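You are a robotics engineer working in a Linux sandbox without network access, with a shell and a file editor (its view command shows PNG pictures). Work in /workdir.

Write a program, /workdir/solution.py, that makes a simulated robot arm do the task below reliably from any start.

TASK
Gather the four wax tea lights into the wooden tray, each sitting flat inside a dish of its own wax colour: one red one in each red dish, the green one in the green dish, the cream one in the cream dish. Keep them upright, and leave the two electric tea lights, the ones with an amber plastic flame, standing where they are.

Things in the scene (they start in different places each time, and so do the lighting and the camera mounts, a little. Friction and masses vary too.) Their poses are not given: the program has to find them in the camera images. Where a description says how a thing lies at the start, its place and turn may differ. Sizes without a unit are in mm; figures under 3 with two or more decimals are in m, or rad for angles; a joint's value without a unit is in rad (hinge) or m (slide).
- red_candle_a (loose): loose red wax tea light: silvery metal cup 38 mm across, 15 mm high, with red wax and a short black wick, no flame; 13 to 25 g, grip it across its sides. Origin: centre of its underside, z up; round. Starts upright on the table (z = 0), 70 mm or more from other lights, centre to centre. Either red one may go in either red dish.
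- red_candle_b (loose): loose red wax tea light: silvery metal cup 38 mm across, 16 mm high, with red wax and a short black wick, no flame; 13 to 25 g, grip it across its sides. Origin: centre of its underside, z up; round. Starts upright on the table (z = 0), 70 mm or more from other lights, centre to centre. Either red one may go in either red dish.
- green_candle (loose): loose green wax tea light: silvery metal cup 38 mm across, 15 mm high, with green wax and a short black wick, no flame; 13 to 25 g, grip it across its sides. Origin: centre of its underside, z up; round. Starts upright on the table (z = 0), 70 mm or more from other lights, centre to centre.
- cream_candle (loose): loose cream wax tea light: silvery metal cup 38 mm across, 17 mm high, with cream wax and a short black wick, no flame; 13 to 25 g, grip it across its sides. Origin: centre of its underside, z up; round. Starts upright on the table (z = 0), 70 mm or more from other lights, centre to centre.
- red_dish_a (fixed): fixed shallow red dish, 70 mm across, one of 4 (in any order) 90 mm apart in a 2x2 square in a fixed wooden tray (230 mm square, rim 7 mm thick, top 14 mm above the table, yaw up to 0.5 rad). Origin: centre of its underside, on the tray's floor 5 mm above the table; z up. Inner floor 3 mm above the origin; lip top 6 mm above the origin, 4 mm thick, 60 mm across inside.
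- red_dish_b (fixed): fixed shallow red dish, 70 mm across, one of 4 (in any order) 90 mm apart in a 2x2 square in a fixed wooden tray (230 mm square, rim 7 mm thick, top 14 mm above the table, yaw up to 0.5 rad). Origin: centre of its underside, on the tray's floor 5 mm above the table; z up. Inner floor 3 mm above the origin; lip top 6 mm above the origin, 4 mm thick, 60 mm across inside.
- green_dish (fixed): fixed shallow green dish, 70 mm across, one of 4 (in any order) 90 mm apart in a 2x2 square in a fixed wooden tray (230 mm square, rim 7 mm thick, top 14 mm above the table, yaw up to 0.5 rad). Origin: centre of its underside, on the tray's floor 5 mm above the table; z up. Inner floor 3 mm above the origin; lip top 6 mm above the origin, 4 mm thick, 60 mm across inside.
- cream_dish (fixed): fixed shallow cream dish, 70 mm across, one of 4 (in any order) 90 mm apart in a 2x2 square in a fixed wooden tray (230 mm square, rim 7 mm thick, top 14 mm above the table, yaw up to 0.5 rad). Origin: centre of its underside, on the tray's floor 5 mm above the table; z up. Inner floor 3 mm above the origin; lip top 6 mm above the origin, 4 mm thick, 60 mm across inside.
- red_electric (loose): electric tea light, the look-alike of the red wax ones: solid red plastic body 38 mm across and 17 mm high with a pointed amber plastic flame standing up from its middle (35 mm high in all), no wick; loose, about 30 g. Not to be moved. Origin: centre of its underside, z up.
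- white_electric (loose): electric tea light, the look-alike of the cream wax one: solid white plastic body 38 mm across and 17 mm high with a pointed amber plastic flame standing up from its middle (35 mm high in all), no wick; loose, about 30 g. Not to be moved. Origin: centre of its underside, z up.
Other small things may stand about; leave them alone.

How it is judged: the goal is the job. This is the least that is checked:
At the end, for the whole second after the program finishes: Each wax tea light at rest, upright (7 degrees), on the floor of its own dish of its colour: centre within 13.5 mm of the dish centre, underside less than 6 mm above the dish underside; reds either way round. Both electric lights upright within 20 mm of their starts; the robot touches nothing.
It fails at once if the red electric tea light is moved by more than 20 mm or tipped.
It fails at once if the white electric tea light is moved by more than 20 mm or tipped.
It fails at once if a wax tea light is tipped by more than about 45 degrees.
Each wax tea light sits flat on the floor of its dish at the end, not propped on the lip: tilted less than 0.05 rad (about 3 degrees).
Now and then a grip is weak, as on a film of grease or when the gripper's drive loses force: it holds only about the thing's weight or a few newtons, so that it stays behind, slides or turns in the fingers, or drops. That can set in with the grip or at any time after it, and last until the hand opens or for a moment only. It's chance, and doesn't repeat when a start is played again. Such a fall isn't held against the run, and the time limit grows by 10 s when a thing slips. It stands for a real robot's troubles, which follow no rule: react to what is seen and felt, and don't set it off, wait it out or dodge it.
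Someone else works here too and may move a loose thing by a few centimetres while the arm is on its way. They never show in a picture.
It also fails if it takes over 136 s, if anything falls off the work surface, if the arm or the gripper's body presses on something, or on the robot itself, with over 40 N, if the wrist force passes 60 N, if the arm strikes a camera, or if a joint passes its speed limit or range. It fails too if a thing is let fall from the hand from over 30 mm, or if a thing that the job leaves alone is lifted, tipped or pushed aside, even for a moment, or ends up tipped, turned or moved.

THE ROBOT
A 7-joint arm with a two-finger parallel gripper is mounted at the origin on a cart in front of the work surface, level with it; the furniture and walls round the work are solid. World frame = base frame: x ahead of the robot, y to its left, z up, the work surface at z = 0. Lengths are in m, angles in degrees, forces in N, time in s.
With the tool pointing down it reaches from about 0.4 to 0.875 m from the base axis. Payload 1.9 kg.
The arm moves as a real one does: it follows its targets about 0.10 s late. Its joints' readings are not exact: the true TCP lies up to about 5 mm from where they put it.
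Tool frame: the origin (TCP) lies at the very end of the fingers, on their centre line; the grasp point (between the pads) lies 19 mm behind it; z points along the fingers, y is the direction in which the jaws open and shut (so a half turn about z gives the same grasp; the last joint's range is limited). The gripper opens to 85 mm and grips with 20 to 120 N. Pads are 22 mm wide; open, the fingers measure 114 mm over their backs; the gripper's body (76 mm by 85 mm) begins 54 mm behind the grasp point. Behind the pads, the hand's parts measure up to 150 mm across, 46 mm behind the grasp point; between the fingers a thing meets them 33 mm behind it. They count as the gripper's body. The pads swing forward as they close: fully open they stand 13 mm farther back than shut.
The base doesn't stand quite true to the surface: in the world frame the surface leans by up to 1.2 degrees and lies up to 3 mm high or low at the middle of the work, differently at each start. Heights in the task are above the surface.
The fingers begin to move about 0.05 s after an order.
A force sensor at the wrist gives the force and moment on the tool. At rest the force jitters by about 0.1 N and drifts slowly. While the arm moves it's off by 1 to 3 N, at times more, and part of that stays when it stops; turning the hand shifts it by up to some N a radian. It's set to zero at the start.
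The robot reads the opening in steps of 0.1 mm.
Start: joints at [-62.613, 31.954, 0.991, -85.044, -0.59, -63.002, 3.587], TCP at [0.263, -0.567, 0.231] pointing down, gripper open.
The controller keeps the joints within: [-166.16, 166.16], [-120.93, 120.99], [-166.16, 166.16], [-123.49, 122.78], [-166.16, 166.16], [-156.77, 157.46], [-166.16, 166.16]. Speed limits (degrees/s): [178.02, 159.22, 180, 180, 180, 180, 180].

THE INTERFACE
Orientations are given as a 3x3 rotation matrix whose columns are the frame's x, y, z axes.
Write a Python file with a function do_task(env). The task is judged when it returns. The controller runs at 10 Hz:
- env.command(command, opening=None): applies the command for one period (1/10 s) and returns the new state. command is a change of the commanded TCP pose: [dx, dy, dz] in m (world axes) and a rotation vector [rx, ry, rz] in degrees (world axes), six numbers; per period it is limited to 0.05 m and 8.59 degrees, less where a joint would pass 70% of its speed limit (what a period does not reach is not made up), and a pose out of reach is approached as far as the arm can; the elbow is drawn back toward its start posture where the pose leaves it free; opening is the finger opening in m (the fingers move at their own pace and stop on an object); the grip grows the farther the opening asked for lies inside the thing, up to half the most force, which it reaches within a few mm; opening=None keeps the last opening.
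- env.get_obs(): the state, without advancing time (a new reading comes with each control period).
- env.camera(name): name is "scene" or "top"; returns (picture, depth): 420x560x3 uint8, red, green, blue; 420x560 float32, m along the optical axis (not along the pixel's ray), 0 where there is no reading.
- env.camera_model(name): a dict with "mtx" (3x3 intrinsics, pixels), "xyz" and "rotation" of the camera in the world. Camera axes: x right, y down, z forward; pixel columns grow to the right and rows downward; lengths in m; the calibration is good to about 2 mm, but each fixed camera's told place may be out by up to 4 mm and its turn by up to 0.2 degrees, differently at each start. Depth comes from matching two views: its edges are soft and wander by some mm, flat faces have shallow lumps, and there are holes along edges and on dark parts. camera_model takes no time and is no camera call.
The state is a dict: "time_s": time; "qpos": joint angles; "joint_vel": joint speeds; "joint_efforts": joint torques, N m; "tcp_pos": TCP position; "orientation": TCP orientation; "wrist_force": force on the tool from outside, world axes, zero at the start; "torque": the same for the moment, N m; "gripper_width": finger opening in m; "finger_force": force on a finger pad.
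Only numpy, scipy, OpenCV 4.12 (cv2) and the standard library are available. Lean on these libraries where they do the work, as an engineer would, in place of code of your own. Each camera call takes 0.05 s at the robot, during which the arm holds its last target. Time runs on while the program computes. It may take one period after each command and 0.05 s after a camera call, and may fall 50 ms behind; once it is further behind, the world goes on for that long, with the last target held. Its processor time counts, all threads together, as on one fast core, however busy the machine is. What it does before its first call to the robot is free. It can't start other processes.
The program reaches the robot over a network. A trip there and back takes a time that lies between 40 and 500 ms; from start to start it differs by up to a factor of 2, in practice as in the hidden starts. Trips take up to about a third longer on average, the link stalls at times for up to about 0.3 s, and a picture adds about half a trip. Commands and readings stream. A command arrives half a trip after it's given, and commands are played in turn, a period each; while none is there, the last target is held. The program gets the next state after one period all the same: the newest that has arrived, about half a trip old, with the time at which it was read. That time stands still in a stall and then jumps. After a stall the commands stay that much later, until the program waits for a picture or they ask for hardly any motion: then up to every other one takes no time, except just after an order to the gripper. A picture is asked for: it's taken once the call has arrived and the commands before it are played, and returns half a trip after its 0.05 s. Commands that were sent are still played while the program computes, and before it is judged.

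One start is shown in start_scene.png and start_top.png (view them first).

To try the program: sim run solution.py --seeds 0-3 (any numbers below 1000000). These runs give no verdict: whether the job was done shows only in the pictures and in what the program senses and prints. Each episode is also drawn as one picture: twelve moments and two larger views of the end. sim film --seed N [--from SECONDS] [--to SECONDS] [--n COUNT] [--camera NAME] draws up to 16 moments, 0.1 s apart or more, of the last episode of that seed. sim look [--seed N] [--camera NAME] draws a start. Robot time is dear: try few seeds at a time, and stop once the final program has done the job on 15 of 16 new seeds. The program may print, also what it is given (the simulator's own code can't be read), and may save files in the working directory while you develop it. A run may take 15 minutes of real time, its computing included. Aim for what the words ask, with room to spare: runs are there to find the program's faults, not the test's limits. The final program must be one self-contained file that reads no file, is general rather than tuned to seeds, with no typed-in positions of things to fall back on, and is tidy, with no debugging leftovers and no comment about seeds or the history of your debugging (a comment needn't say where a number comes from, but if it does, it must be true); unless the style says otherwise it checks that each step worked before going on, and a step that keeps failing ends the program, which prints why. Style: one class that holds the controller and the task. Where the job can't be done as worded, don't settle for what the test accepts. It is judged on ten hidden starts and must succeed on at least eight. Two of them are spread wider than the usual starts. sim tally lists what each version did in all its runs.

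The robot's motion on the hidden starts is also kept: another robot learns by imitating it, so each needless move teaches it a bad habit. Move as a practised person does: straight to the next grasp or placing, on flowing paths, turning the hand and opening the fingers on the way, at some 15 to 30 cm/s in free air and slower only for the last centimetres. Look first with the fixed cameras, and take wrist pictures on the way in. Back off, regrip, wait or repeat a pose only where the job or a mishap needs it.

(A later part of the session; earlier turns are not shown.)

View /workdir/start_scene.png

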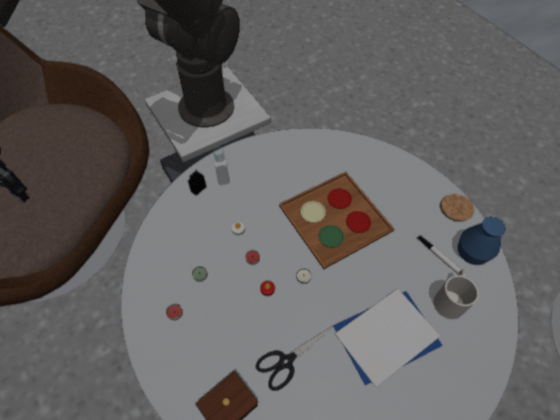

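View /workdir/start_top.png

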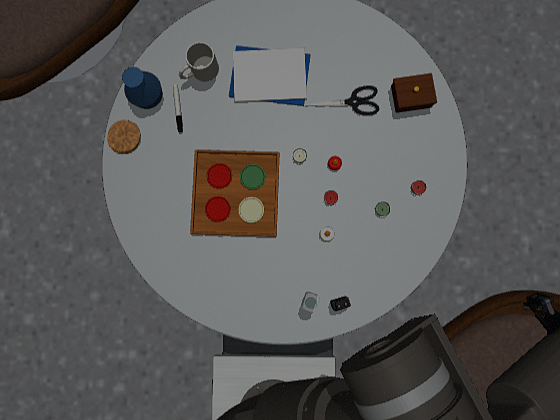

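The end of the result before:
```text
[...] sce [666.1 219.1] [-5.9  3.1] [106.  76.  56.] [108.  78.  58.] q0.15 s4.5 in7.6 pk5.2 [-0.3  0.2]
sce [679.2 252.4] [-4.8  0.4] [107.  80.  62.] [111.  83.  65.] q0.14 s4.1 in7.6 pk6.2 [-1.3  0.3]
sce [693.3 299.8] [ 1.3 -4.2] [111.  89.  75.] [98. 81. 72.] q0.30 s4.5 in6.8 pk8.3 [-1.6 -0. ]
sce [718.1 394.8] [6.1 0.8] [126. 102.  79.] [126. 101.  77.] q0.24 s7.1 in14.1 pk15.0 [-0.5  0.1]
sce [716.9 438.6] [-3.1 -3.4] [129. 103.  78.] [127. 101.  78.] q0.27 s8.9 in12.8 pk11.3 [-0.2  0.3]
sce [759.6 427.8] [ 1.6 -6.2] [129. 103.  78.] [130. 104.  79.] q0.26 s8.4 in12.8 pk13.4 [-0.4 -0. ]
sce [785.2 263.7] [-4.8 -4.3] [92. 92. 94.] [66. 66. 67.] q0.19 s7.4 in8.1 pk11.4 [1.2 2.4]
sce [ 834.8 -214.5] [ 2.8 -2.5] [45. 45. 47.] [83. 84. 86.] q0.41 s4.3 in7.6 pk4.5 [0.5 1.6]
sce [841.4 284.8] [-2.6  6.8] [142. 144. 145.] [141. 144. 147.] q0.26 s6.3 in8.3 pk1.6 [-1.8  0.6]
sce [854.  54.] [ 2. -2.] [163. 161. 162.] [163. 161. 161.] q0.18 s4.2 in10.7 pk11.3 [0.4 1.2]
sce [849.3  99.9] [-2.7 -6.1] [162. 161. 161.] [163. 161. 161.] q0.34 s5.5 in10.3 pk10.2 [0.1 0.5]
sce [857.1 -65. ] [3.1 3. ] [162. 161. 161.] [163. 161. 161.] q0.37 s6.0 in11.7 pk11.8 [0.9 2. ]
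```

```bash
cd /workdir; (sed '/^if __name__/,$d' per.py; cat <<'E'
import pickle,os
from scipy.spatial.transform import Rotation as Ro
def do_task(env):
    log=[];pics=[]
    M={n:env.camera_model(n) for n in('top','scene')}
    I={n:env.camera(n) for n in M}
    fits=[fit(cloud(I[n][1],M[n]),I[n][1]) for n in M];pl=np.mean(fits,0);print(fits);pl[2]=0
    L=[l['xy'] for l in lights(I['top'][0].astype('f4'),I['top'][1],M['top'],pl)[0] if l['step'][0]>.004 and l['q']>.38]
    o=env.get_obs();S=dict(p=o['tcp_pos'].copy(),R=o['orientation'].copy())
    def step(p,R=None,op=None,tag=''):
        R=S['R'] if R is None else R
        o=env.command(np.r_[p-S['p'],Ro.from_matrix(R@S['R'].T).as_rotvec(degrees=True)],op);S['p']=p.copy();S['R']=R
        log.append((tag,p.copy(),o));return o
    def go(p,R,op,T):
        p0=S['p'].copy();R0=S['R'];rv=Ro.from_matrix(R@R0.T).as_rotvec();n=int(T*10)
        for i in range(1,n+1):
            s=(1-np.cos(np.pi*i/n))/2;step(p0+s*(p-p0),Ro.from_rotvec(rv*s).as_matrix()@R0,op,'go')
    def look():
        pics.append(({n:env.camera(n) for n in M},step(S['p'],tag='look')))
    a=np.radians(-30);R=np.array([[np.cos(a),np.sin(a),0],[np.sin(a),-np.cos(a),0],[0,0,-1]])
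    zt=lambda xy:pl[:2]@(xy-WORK_MIDDLE)
    for c,op in(((.45,-.3),.062),((.7,-.3),.062),((.6,-.12),.040),((.6,-.12),.062)):
        G=np.array(c)+np.mgrid[-.07:.071:.01,-.07:.071:.01].reshape(2,-1).T
        xy=G[np.argmax([min(np.linalg.norm(g-l) for l in L) for g in G])]
        go(np.r_[xy,zt(xy)+.06],R,op,3)
        for _ in range(3):step(S['p'],tag='hold')
        look()
        go(np.r_[xy,zt(xy)+.006],R,op,1)
        for _ in range(8):o=step(S['p'],tag='hold')
        f0=o['wrist_force'][2]
        for i in range(60):
            o=step(S['p']-[0,0,.0004],tag='down')
            if o['wrist_force'][2]-f0>8:break
        for _ in range(6):o=step(S['p'],tag='hold')
        look()
        go(np.r_[xy,zt(xy)+.06],R,op,1)
    pickle.dump(dict(log=log,pics=pics,M=M,pl=pl,I=I),open('/workdir/data/e%d.pkl'%int(M['top']['xyz'][0]*1e6),'wb'))
E
) > ex.py; sim run ex.py --seeds 0-2
cat > a.py <<'E'
import pickle,glob,numpy as np,matplotlib;matplotlib.use('Agg');import matplotlib.pyplot as plt
E
python3 a.py; ls data pics
```

```text
seed 0: stopped at 25.67 s: the force at the wrist passed 60 N (25.67 s)
  peaks (forces smoothed over 0.04 s; joint_speed as a share of its limit): {'wrist_N': 60.08, 'joint_speed': 0.19}
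  printed:
    [array([-0.00030486,  0.01056186,  0.0035996 ]), array([-0.00481076,  0.01486269,  0.01095605])]
seed 1: ran (41.73 s)
  peaks (forces smoothed over 0.04 s; joint_speed as a share of its limit): {'wrist_N': 26.95, 'joint_speed': 0.2}
  printed:
    [array([-0.01756896,  0.00310575, -0.00189891]), array([-0.01577382,  0.00290364, -0.0068936 ])]
seed 2: ran (44.45 s)
  peaks (forces smoothed over 0.04 s; joint_speed as a share of its limit): {'wrist_N': 38.97, 'joint_speed': 0.2}; upsets: ['red_candle_a was moved 19 mm at 13.3 s']
  printed:
    [array([ 0.00428988,  0.01812295, -0.00243029]), array([ 0.00419334,  0.01850905, -0.00334237])]
seed 0 drawn, picture: /workdir/pics/film_11_0.png
seed 1 drawn, picture: /workdir/pics/film_11_1.png
seed 2 drawn, picture: /workdir/pics/film_11_2.png
3 run
data:
e355795.pkl
e398295.pkl
g0_398295.pkl
g1_349099.pkl
g2_374300.pkl
g3_355795.pkl
g4_379835.pkl
g5_393602.pkl
g6_352166.pkl
g7_365382.pkl

pics:
all_scene.png
all_top.png
film_11_0.png
film_11_1.png
film_11_2.png
o.png
Traceback (most recent call last):
  File "/workdir/a.py", line 1, in <module>
    import pickle,glob,numpy as np,matplotlib;matplotlib.use('Agg');import matplotlib.pyplot as plt
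    ^^^^^^^^^^^^^^^^^^^^^^^^^^^^^^^^^^^^^^^^^
ModuleNotFoundError: No module named 'matplotlib'
```

```bash
cd /workdir; cat > a.py <<'E'
import pickle,glob,numpy as np,cv2
np.set_printoptions(precision=1,suppress=True,linewidth=200)
rows=[]
for f in sorted(glob.glob('data/e*.pkl')):
    d=pickle.load(open(f,'rb'));pl=d['pl'];L=d['log'];print(f)
    for i,(t,p,o) in enumerate(L):
        z=lambda p:(p[2]-pl[:2]@(p[:2]-[.6,0]))*1e3
        near=any(x[0]=='look' for x in L[i:i+12]) and z(p)<20
        if (near and (i<170 or t=='look' or L[i+1][0]!=t)) or t=='look' or 20<i<50: print(i,t,'%.2f cmd %.1f act %.1f'%(o['time_s'],z(p),z(o['tcp_pos'])),(o['tcp_pos']-p)*1e3,o['wrist_force'],'%.1f'%(o['gripper_width']*1e3))
    r=[]
    for I,o in d['pics'][:6]:
        m=d['M']['scene'];u=m['mtx']@m['rotation'].T@(o['tcp_pos']-m['xyz']);u=u[:2]/u[2]
        c=cv2.resize(cv2.getRectSubPix(I['scene'][0][...,::-1].copy(),(100,100),tuple(u)),(300,300),interpolation=cv2.INTER_CUBIC);c=cv2.convertScaleAbs(c,alpha=1.5);cv2.circle(c,(150,150),2,(0,255,0));r.append(c)
    rows.append(np.hstack(r))
cv2.imwrite('pics/o.png',np.vstack(rows))
E
python3 a.py
```

View /workdir/pics/o.png

View /workdir/pics/film_11_0.png

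```text
data/e355795.pkl
21 go 2.88 cmd 90.1 act 118.9 [-17.3 -35.9  28. ] [-1.   0.6 -0.5] 62.0
22 go 2.98 cmd 83.4 act 109.9 [-16.1 -33.3  25.8] [ 0.2 -0.3 -0. ] 62.0
23 go 3.07 cmd 77.4 act 103.0 [-15.6 -32.2  24.9] [-0.4  0.1 -0. ] 62.0
24 go 3.13 cmd 72.2 act 97.7 [-15.6 -32.1  24.8] [ 0.3 -0.1  0.5] 62.0
25 go 3.27 cmd 67.9 act 87.4 [-11.4 -24.2  19. ] [ 0.1 -0.1 -0.8] 62.0
26 go 3.38 cmd 64.5 act 80.9 [ -9.  -19.9  16.1] [-0.2 -0.4  0.7] 62.0
27 go 3.48 cmd 62.0 act 74.8 [ -6.  -14.7  12.5] [-0.3  0.1  0.1] 62.0
28 go 3.58 cmd 60.5 act 70.4 [ -3.6 -10.5   9.7] [0.8 0.6 0.4] 62.0
29 go 3.67 cmd 60.0 act 67.0 [-2.4 -7.3  6.8] [-0.  -0.8  0.2] 62.0
30 hold 3.76 cmd 60.0 act 64.4 [-1.6 -4.8  4.3] [-0.4  0.2  0.2] 62.0
31 hold 3.88 cmd 60.0 act 62.1 [-0.6 -2.4  2. ] [-0.2  0.1  0.5] 62.0
32 hold 3.98 cmd 60.0 act 61.1 [-0.1 -0.9  1.1] [0.3 0.2 0.1] 62.0
33 look 4.92 cmd 60.0 act 60.7 [-0.5 -0.1  0.7] [ 0.4 -0.3  0.2] 62.0
34 go 5.03 cmd 58.7 act 60.8 [-0.1 -0.3  2.1] [ 0.4 -0.2  0.1] 62.0
35 go 5.12 cmd 54.8 act 60.9 [ 0.1 -0.5  6. ] [ 0.3 -0.3  0.1] 62.0
36 go 5.21 cmd 48.9 act 61.0 [ 0.5 -0.3 12.1] [ 0.3 -0.2  0.4] 62.0
37 go 5.33 cmd 41.3 act 59.8 [-0.2 -0.1 18.5] [ 0.4 -0.   0.3] 62.0
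38 go 5.41 cmd 33.0 act 57.1 [-0.4  0.  24.1] [-0.5  0.6  0.4] 62.0
39 go 5.53 cmd 24.7 act 51.1 [ 0.6 -0.6 26.4] [-1.   0.1  0.2] 62.0
40 go 5.62 cmd 17.1 act 44.6 [ 1.4 -1.2 27.4] [-0.1 -0.   0.5] 62.0
41 go 5.72 cmd 11.2 act 35.7 [ 2.1 -1.8 24.5] [ 0.5 -0.5  0.6] 62.0
42 go 5.83 cmd 7.3 act 27.4 [ 2.7 -2.3 20. ] [ 0.1 -0.1  0.1] 62.0
43 go 5.92 cmd 6.0 act 19.8 [ 3.1 -2.6 13.8] [-0.5 -0.7  0.2] 62.0
44 hold 6.03 cmd 6.0 act 12.7 [ 1.8 -1.6  6.7] [-0.5  0.5  0.4] 62.0
45 hold 6.12 cmd 6.0 act 9.0 [ 0.8 -0.9  3. ] [-0.1  0.  -0.4] 62.0
46 hold 6.22 cmd 6.0 act 7.1 [ 0.5 -0.7  1. ] [ 0.2 -0.  -0. ] 62.0
47 hold 6.31 cmd 6.0 act 7.0 [ 0.4 -0.6  1. ] [ 0.3 -0.1  0.1] 62.0
48 hold 6.42 cmd 6.0 act 7.1 [ 0.2 -0.4  1.1] [ 0.4 -0.3 -0. ] 62.0
49 hold 6.53 cmd 6.0 act 7.2 [-0.1 -0.3  1.2] [ 0.2 -0.4 -0.1] 62.0
71 down 8.72 cmd -2.0 act 0.3 [ 0.  -0.3  2.3] [ 0.3 -0.2 -0.3] 62.0
72 down 8.80 cmd -2.4 act 0.0 [ 0.  -0.3  2.4] [ 0.1 -0.3 -0. ] 62.0
73 down 8.93 cmd -2.8 act -0.5 [ 0.1 -0.3  2.3] [ 0.3 -0.1 -0.1] 62.0
74 down 9.03 cmd -3.2 act -0.9 [ 0.1 -0.3  2.3] [ 0.1 -0.3 -0. ] 62.0
75 down 9.12 cmd -3.6 act -1.1 [ 0.1 -0.3  2.5] [-0.5  1.5  9.7] 62.0
76 hold 9.22 cmd -3.6 act -1.2 [ 0.1 -0.4  2.4] [-1.   2.5 15.3] 62.0
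77 hold 9.32 cmd -3.6 act -1.3 [ 0.1 -0.4  2.3] [-1.7  3.8 23.1] 62.0
78 hold 9.42 cmd -3.6 act -1.3 [ 0.1 -0.4  2.3] [-2.7  5.1 29.8] 62.0
79 hold 9.53 cmd -3.6 act -1.4 [ 0.1 -0.4  2.2] [-3.1  5.6 32. ] 62.0
80 hold 9.62 cmd -3.6 act -1.4 [ 0.1 -0.4  2.2] [-3.1  5.7 31.2] 62.0
81 hold 9.62 cmd -3.6 act -1.4 [ 0.1 -0.4  2.2] [-3.1  5.7 31.2] 62.0
82 look 10.70 cmd -3.6 act -1.4 [ 0.2 -0.4  2.2] [-3.8  6.6 32.7] 62.0
126 look 15.90 cmd 60.0 act 60.3 [0.8 0.5 0.3] [0.2 0.6 0.2] 62.0
149 down 18.20 cmd 4.0 act 8.1 [ 0.9 -0.7  4.1] [-4.3  2.6 20.5] 62.0
150 down 18.31 cmd 3.6 act 8.1 [ 1.  -0.7  4.5] [-4.8  3.2 21.1] 62.0
151 down 18.43 cmd 3.2 act 8.1 [ 1.  -0.7  4.9] [-5.9  3.5 21.6] 62.0
152 down 18.50 cmd 2.8 act 8.1 [ 1.1 -0.7  5.3] [-6.3  4.  21.8] 62.0
153 down 18.61 cmd 2.4 act 8.1 [ 1.1 -0.8  5.7] [-6.7  4.1 22.7] 62.0
154 hold 18.72 cmd 2.4 act 7.8 [ 1.2 -0.8  5.4] [-7.8  4.5 29.4] 62.0
155 hold 18.81 cmd 2.4 act 7.8 [ 1.2 -0.8  5.4] [-8.5  4.9 30.7] 62.0
156 hold 18.92 cmd 2.4 act 7.8 [ 1.3 -0.8  5.4] [-9.3  5.3 32.2] 62.0
157 hold 18.97 cmd 2.4 act 7.8 [ 1.3 -0.8  5.3] [-9.4  5.5 32.6] 62.0
158 hold 18.97 cmd 2.4 act 7.8 [ 1.3 -0.8  5.3] [-9.4  5.5 32.6] 62.0
159 hold 19.21 cmd 2.4 act 7.7 [ 1.3 -0.8  5.3] [-10.3   5.9  34.7] 62.0
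160 look 20.18 cmd 2.4 act 7.7 [ 1.4 -0.9  5.3] [-11.5   6.4  36.8] 62.0
204 look 25.43 cmd 60.0 act 60.9 [-0.  -0.6  0.9] [-0.  -0.4  0.2] 40.0
239 down 28.94 cmd -0.8 act 2.0 [-0.3 -0.7  2.8] [-1.3  0.8  9.2] 40.0
245 hold 29.54 cmd -0.8 act 1.8 [-0.3 -0.7  2.6] [-4.5  1.  24.7] 40.0
246 look 30.55 cmd -0.8 act 1.8 [-0.3 -0.7  2.6] [-4.2  0.9 23.4] 40.0
290 look 35.73 cmd 60.0 act 60.9 [ 0.1 -0.2  0.9] [ 0.3 -0.1 -0.3] 62.0
336 down 40.34 cmd -5.2 act -2.0 [-0.5  0.1  3.2] [-2.8  5.8 14.4] 62.0
342 hold 40.92 cmd -5.2 act -2.2 [-0.4  0.2  3. ] [-7.3  6.1 33.9] 62.0
343 look 41.89 cmd -5.2 act -2.2 [-0.4  0.1  3. ] [-7.4  6.2 34. ] 62.0
data/e398295.pkl
21 go 2.62 cmd 87.7 act 110.4 [-18.7 -38.4  22.9] [1.  0.7 1.4] 62.0
22 go 2.72 cmd 81.5 act 102.7 [-17.2 -35.5  21.4] [ 0.5 -0.4  0.5] 62.0
23 go 2.83 cmd 76.0 act 95.0 [-14.8 -31.   19.1] [0.1 0.1 0.5] 62.0
24 go 2.92 cmd 71.2 act 88.9 [-13.4 -28.3  17.8] [-0.4 -0.1 -0.1] 62.0
25 go 3.01 cmd 67.2 act 82.5 [-11.7 -24.9  15.4] [-0.6  0.6 -0.1] 62.0
26 go 3.12 cmd 64.1 act 75.3 [ -9.  -18.9  11.3] [0.9 0.  0.1] 62.0
27 go 3.22 cmd 61.8 act 69.8 [ -6.4 -13.7   8.1] [ 0.8  0.7 -0.5] 62.0
28 go 3.32 cmd 60.5 act 65.8 [-3.8 -8.8  5.4] [ 0.1  0.7 -0.4] 62.0
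29 go 3.42 cmd 60.0 act 62.9 [-2.1 -5.3  3. ] [0.8 0.9 0.1] 62.0
30 hold 3.52 cmd 60.0 act 61.4 [-0.9 -3.   1.4] [-0.2  0.6 -0.1] 62.0
31 hold 3.62 cmd 60.0 act 60.2 [-0.5 -0.8  0.2] [ 0.7  0.6 -0.5] 62.0
32 hold 3.73 cmd 60.0 act 59.7 [-1.  -0.1 -0.3] [ 0.6  0.7 -0.5] 62.0
33 look 4.33 cmd 60.0 act 59.6 [-1.   0.1 -0.4] [0.2 0.6 0.2] 62.0
34 go 4.44 cmd 58.7 act 59.9 [-0.3 -0.2  1.2] [-0.1  0.5 -0.1] 62.0
35 go 4.53 cmd 54.8 act 60.0 [ 0.2 -0.1  5.2] [ 0.2  0.6 -0.1] 62.0
36 go 4.62 cmd 48.9 act 59.3 [-0.2 -0.1 10.5] [0.6 0.3 0.2] 62.0
37 go 4.72 cmd 41.3 act 56.5 [-0.3 -0.1 15.2] [0.3 0.4 0.3] 62.0
38 go 4.84 cmd 33.0 act 51.2 [ 0.7 -0.4 18.2] [0.6 0.7 0.5] 62.0
39 go 4.93 cmd 24.7 act 45.1 [ 1.7 -0.9 20.4] [-0.1  0.3  0.2] 62.0
40 go 5.03 cmd 17.1 act 37.1 [ 2.8 -1.4 20. ] [0.  0.2 0.6] 62.0
41 go 5.13 cmd 11.2 act 28.8 [ 3.6 -1.8 17.6] [0.8 0.6 0.5] 62.0
42 go 5.24 cmd 7.3 act 20.1 [ 3.5 -1.7 12.8] [ 0.6  1.2 -0.6] 62.0
43 go 5.34 cmd 6.0 act 13.1 [ 1.6 -0.9  7.1] [-0.2  0.1 -0.2] 62.0
44 hold 5.44 cmd 6.0 act 8.4 [ 0.8 -0.6  2.3] [ 0.4  0.2 -0.2] 62.0
45 hold 5.53 cmd 6.0 act 6.3 [ 0.4 -0.4  0.3] [0.4 0.4 0.2] 62.0
46 hold 5.62 cmd 6.0 act 6.0 [ 0.2 -0.3 -0. ] [0.1 0.5 0.2] 62.0
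47 hold 5.74 cmd 6.0 act 6.1 [-0.1 -0.2  0.1] [0.1 0.5 0.1] 62.0
48 hold 5.84 cmd 6.0 act 6.2 [-0.3 -0.1  0.2] [0.3 0.2 0.2] 62.0
49 hold 5.93 cmd 6.0 act 6.2 [-0.5  0.   0.3] [0.1 0.4 0.1] 62.0
74 down 8.43 cmd -3.2 act -2.2 [ 0.1 -0.2  1. ] [0.3 0.5 0.3] 62.0
75 down 8.54 cmd -3.6 act -2.6 [ 0.1 -0.2  1. ] [0.2 0.5 0.2] 62.0
76 down 8.62 cmd -4.0 act -2.9 [ 0.1 -0.2  1.1] [0.2 0.5 0.3] 62.0
77 down 8.73 cmd -4.4 act -3.4 [ 0.1 -0.2  1. ] [0.3 0.4 0.2] 62.0
78 down 8.83 cmd -4.8 act -3.6 [ 0.1 -0.3  1.2] [-0.4  1.9  8.9] 62.0
79 hold 8.94 cmd -4.8 act -3.7 [ 0.1 -0.3  1.1] [-1.3  3.2 15.4] 62.0
80 hold 9.03 cmd -4.8 act -3.8 [ 0.1 -0.4  1. ] [-1.7  4.4 21.6] 62.0
81 hold 9.14 cmd -4.8 act -3.8 [ 0.1 -0.4  1. ] [-2.2  5.2 23.3] 62.0
82 hold 9.24 cmd -4.8 act -3.8 [ 0.1 -0.4  1. ] [-2.4  5.  22.5] 62.0
83 hold 9.33 cmd -4.8 act -3.8 [ 0.1 -0.4  1. ] [-2.5  5.2 23. ] 62.0
84 hold 9.44 cmd -4.8 act -3.8 [ 0.1 -0.4  1. ] [-2.8  5.3 23.2] 62.0
85 look 10.07 cmd -4.8 act -3.8 [ 0.1 -0.4  1. ] [-3.1  5.7 23.9] 62.0
129 look 14.99 cmd 60.0 act 59.4 [ 0.2 -0.4 -0.6] [ 0.1  0.7 -0.1] 62.0
152 down 17.29 cmd 4.0 act 4.9 [ 0.  -0.2  0.9] [-0.7  1.1  6.1] 62.0
153 down 17.38 cmd 3.6 act 4.9 [ 0.1 -0.2  1.3] [-1.2  1.6  7.1] 62.0
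154 down 17.48 cmd 3.2 act 4.8 [ 0.2 -0.3  1.6] [-1.6  1.8  8.5] 62.0
155 down 17.57 cmd 2.8 act 4.8 [ 0.3 -0.3  2. ] [-2.1  1.9  9.6] 62.0
156 down 17.67 cmd 2.4 act 4.8 [ 0.3 -0.3  2.4] [-2.8  2.3 10.9] 62.0
157 hold 17.79 cmd 2.4 act 4.7 [ 0.4 -0.3  2.3] [-3.2  2.7 12.3] 62.0
158 hold 17.89 cmd 2.4 act 4.7 [ 0.4 -0.4  2.3] [-4.   3.2 14. ] 62.0
159 hold 17.99 cmd 2.4 act 4.7 [ 0.5 -0.4  2.3] [-4.4  3.4 14.8] 62.0
160 hold 18.07 cmd 2.4 act 4.7 [ 0.5 -0.4  2.3] [-4.6  3.5 15.5] 62.0
161 hold 18.19 cmd 2.4 act 4.7 [ 0.5 -0.4  2.3] [-4.9  3.5 16.4] 62.0
162 hold 18.29 cmd 2.4 act 4.7 [ 0.5 -0.4  2.2] [-5.1  3.5 16.9] 62.0
163 look 18.92 cmd 2.4 act 4.6 [ 0.7 -0.4  2.2] [-4.7  3.4 17.3] 62.0
207 look 23.81 cmd 60.0 act 60.2 [-0.2 -0.2  0.2] [0.4 0.6 0.3] 40.0
243 down 27.41 cmd -1.2 act 0.4 [ 0.1 -0.3  1.6] [-1.5  2.6 11.5] 40.0
249 hold 28.00 cmd -1.2 act 0.3 [ 0.1 -0.4  1.5] [-4.2  5.1 25.6] 40.0
250 look 28.67 cmd -1.2 act 0.3 [ 0.1 -0.4  1.5] [-4.4  5.2 25.7] 40.0
294 look 33.58 cmd 60.0 act 60.3 [ 0.1 -0.4  0.3] [0.1 0.5 0. ] 62.0
339 down 38.08 cmd -4.8 act -3.5 [ 0.3 -0.2  1.3] [1.5 5.2 9.5] 62.0
345 hold 38.67 cmd -4.8 act -3.7 [ 0.3 -0.2  1.1] [ 0.   6.5 21.4] 62.0
346 look 39.27 cmd -4.8 act -3.7 [ 0.3 -0.2  1.1] [-0.3  6.6 21.6] 62.0
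```

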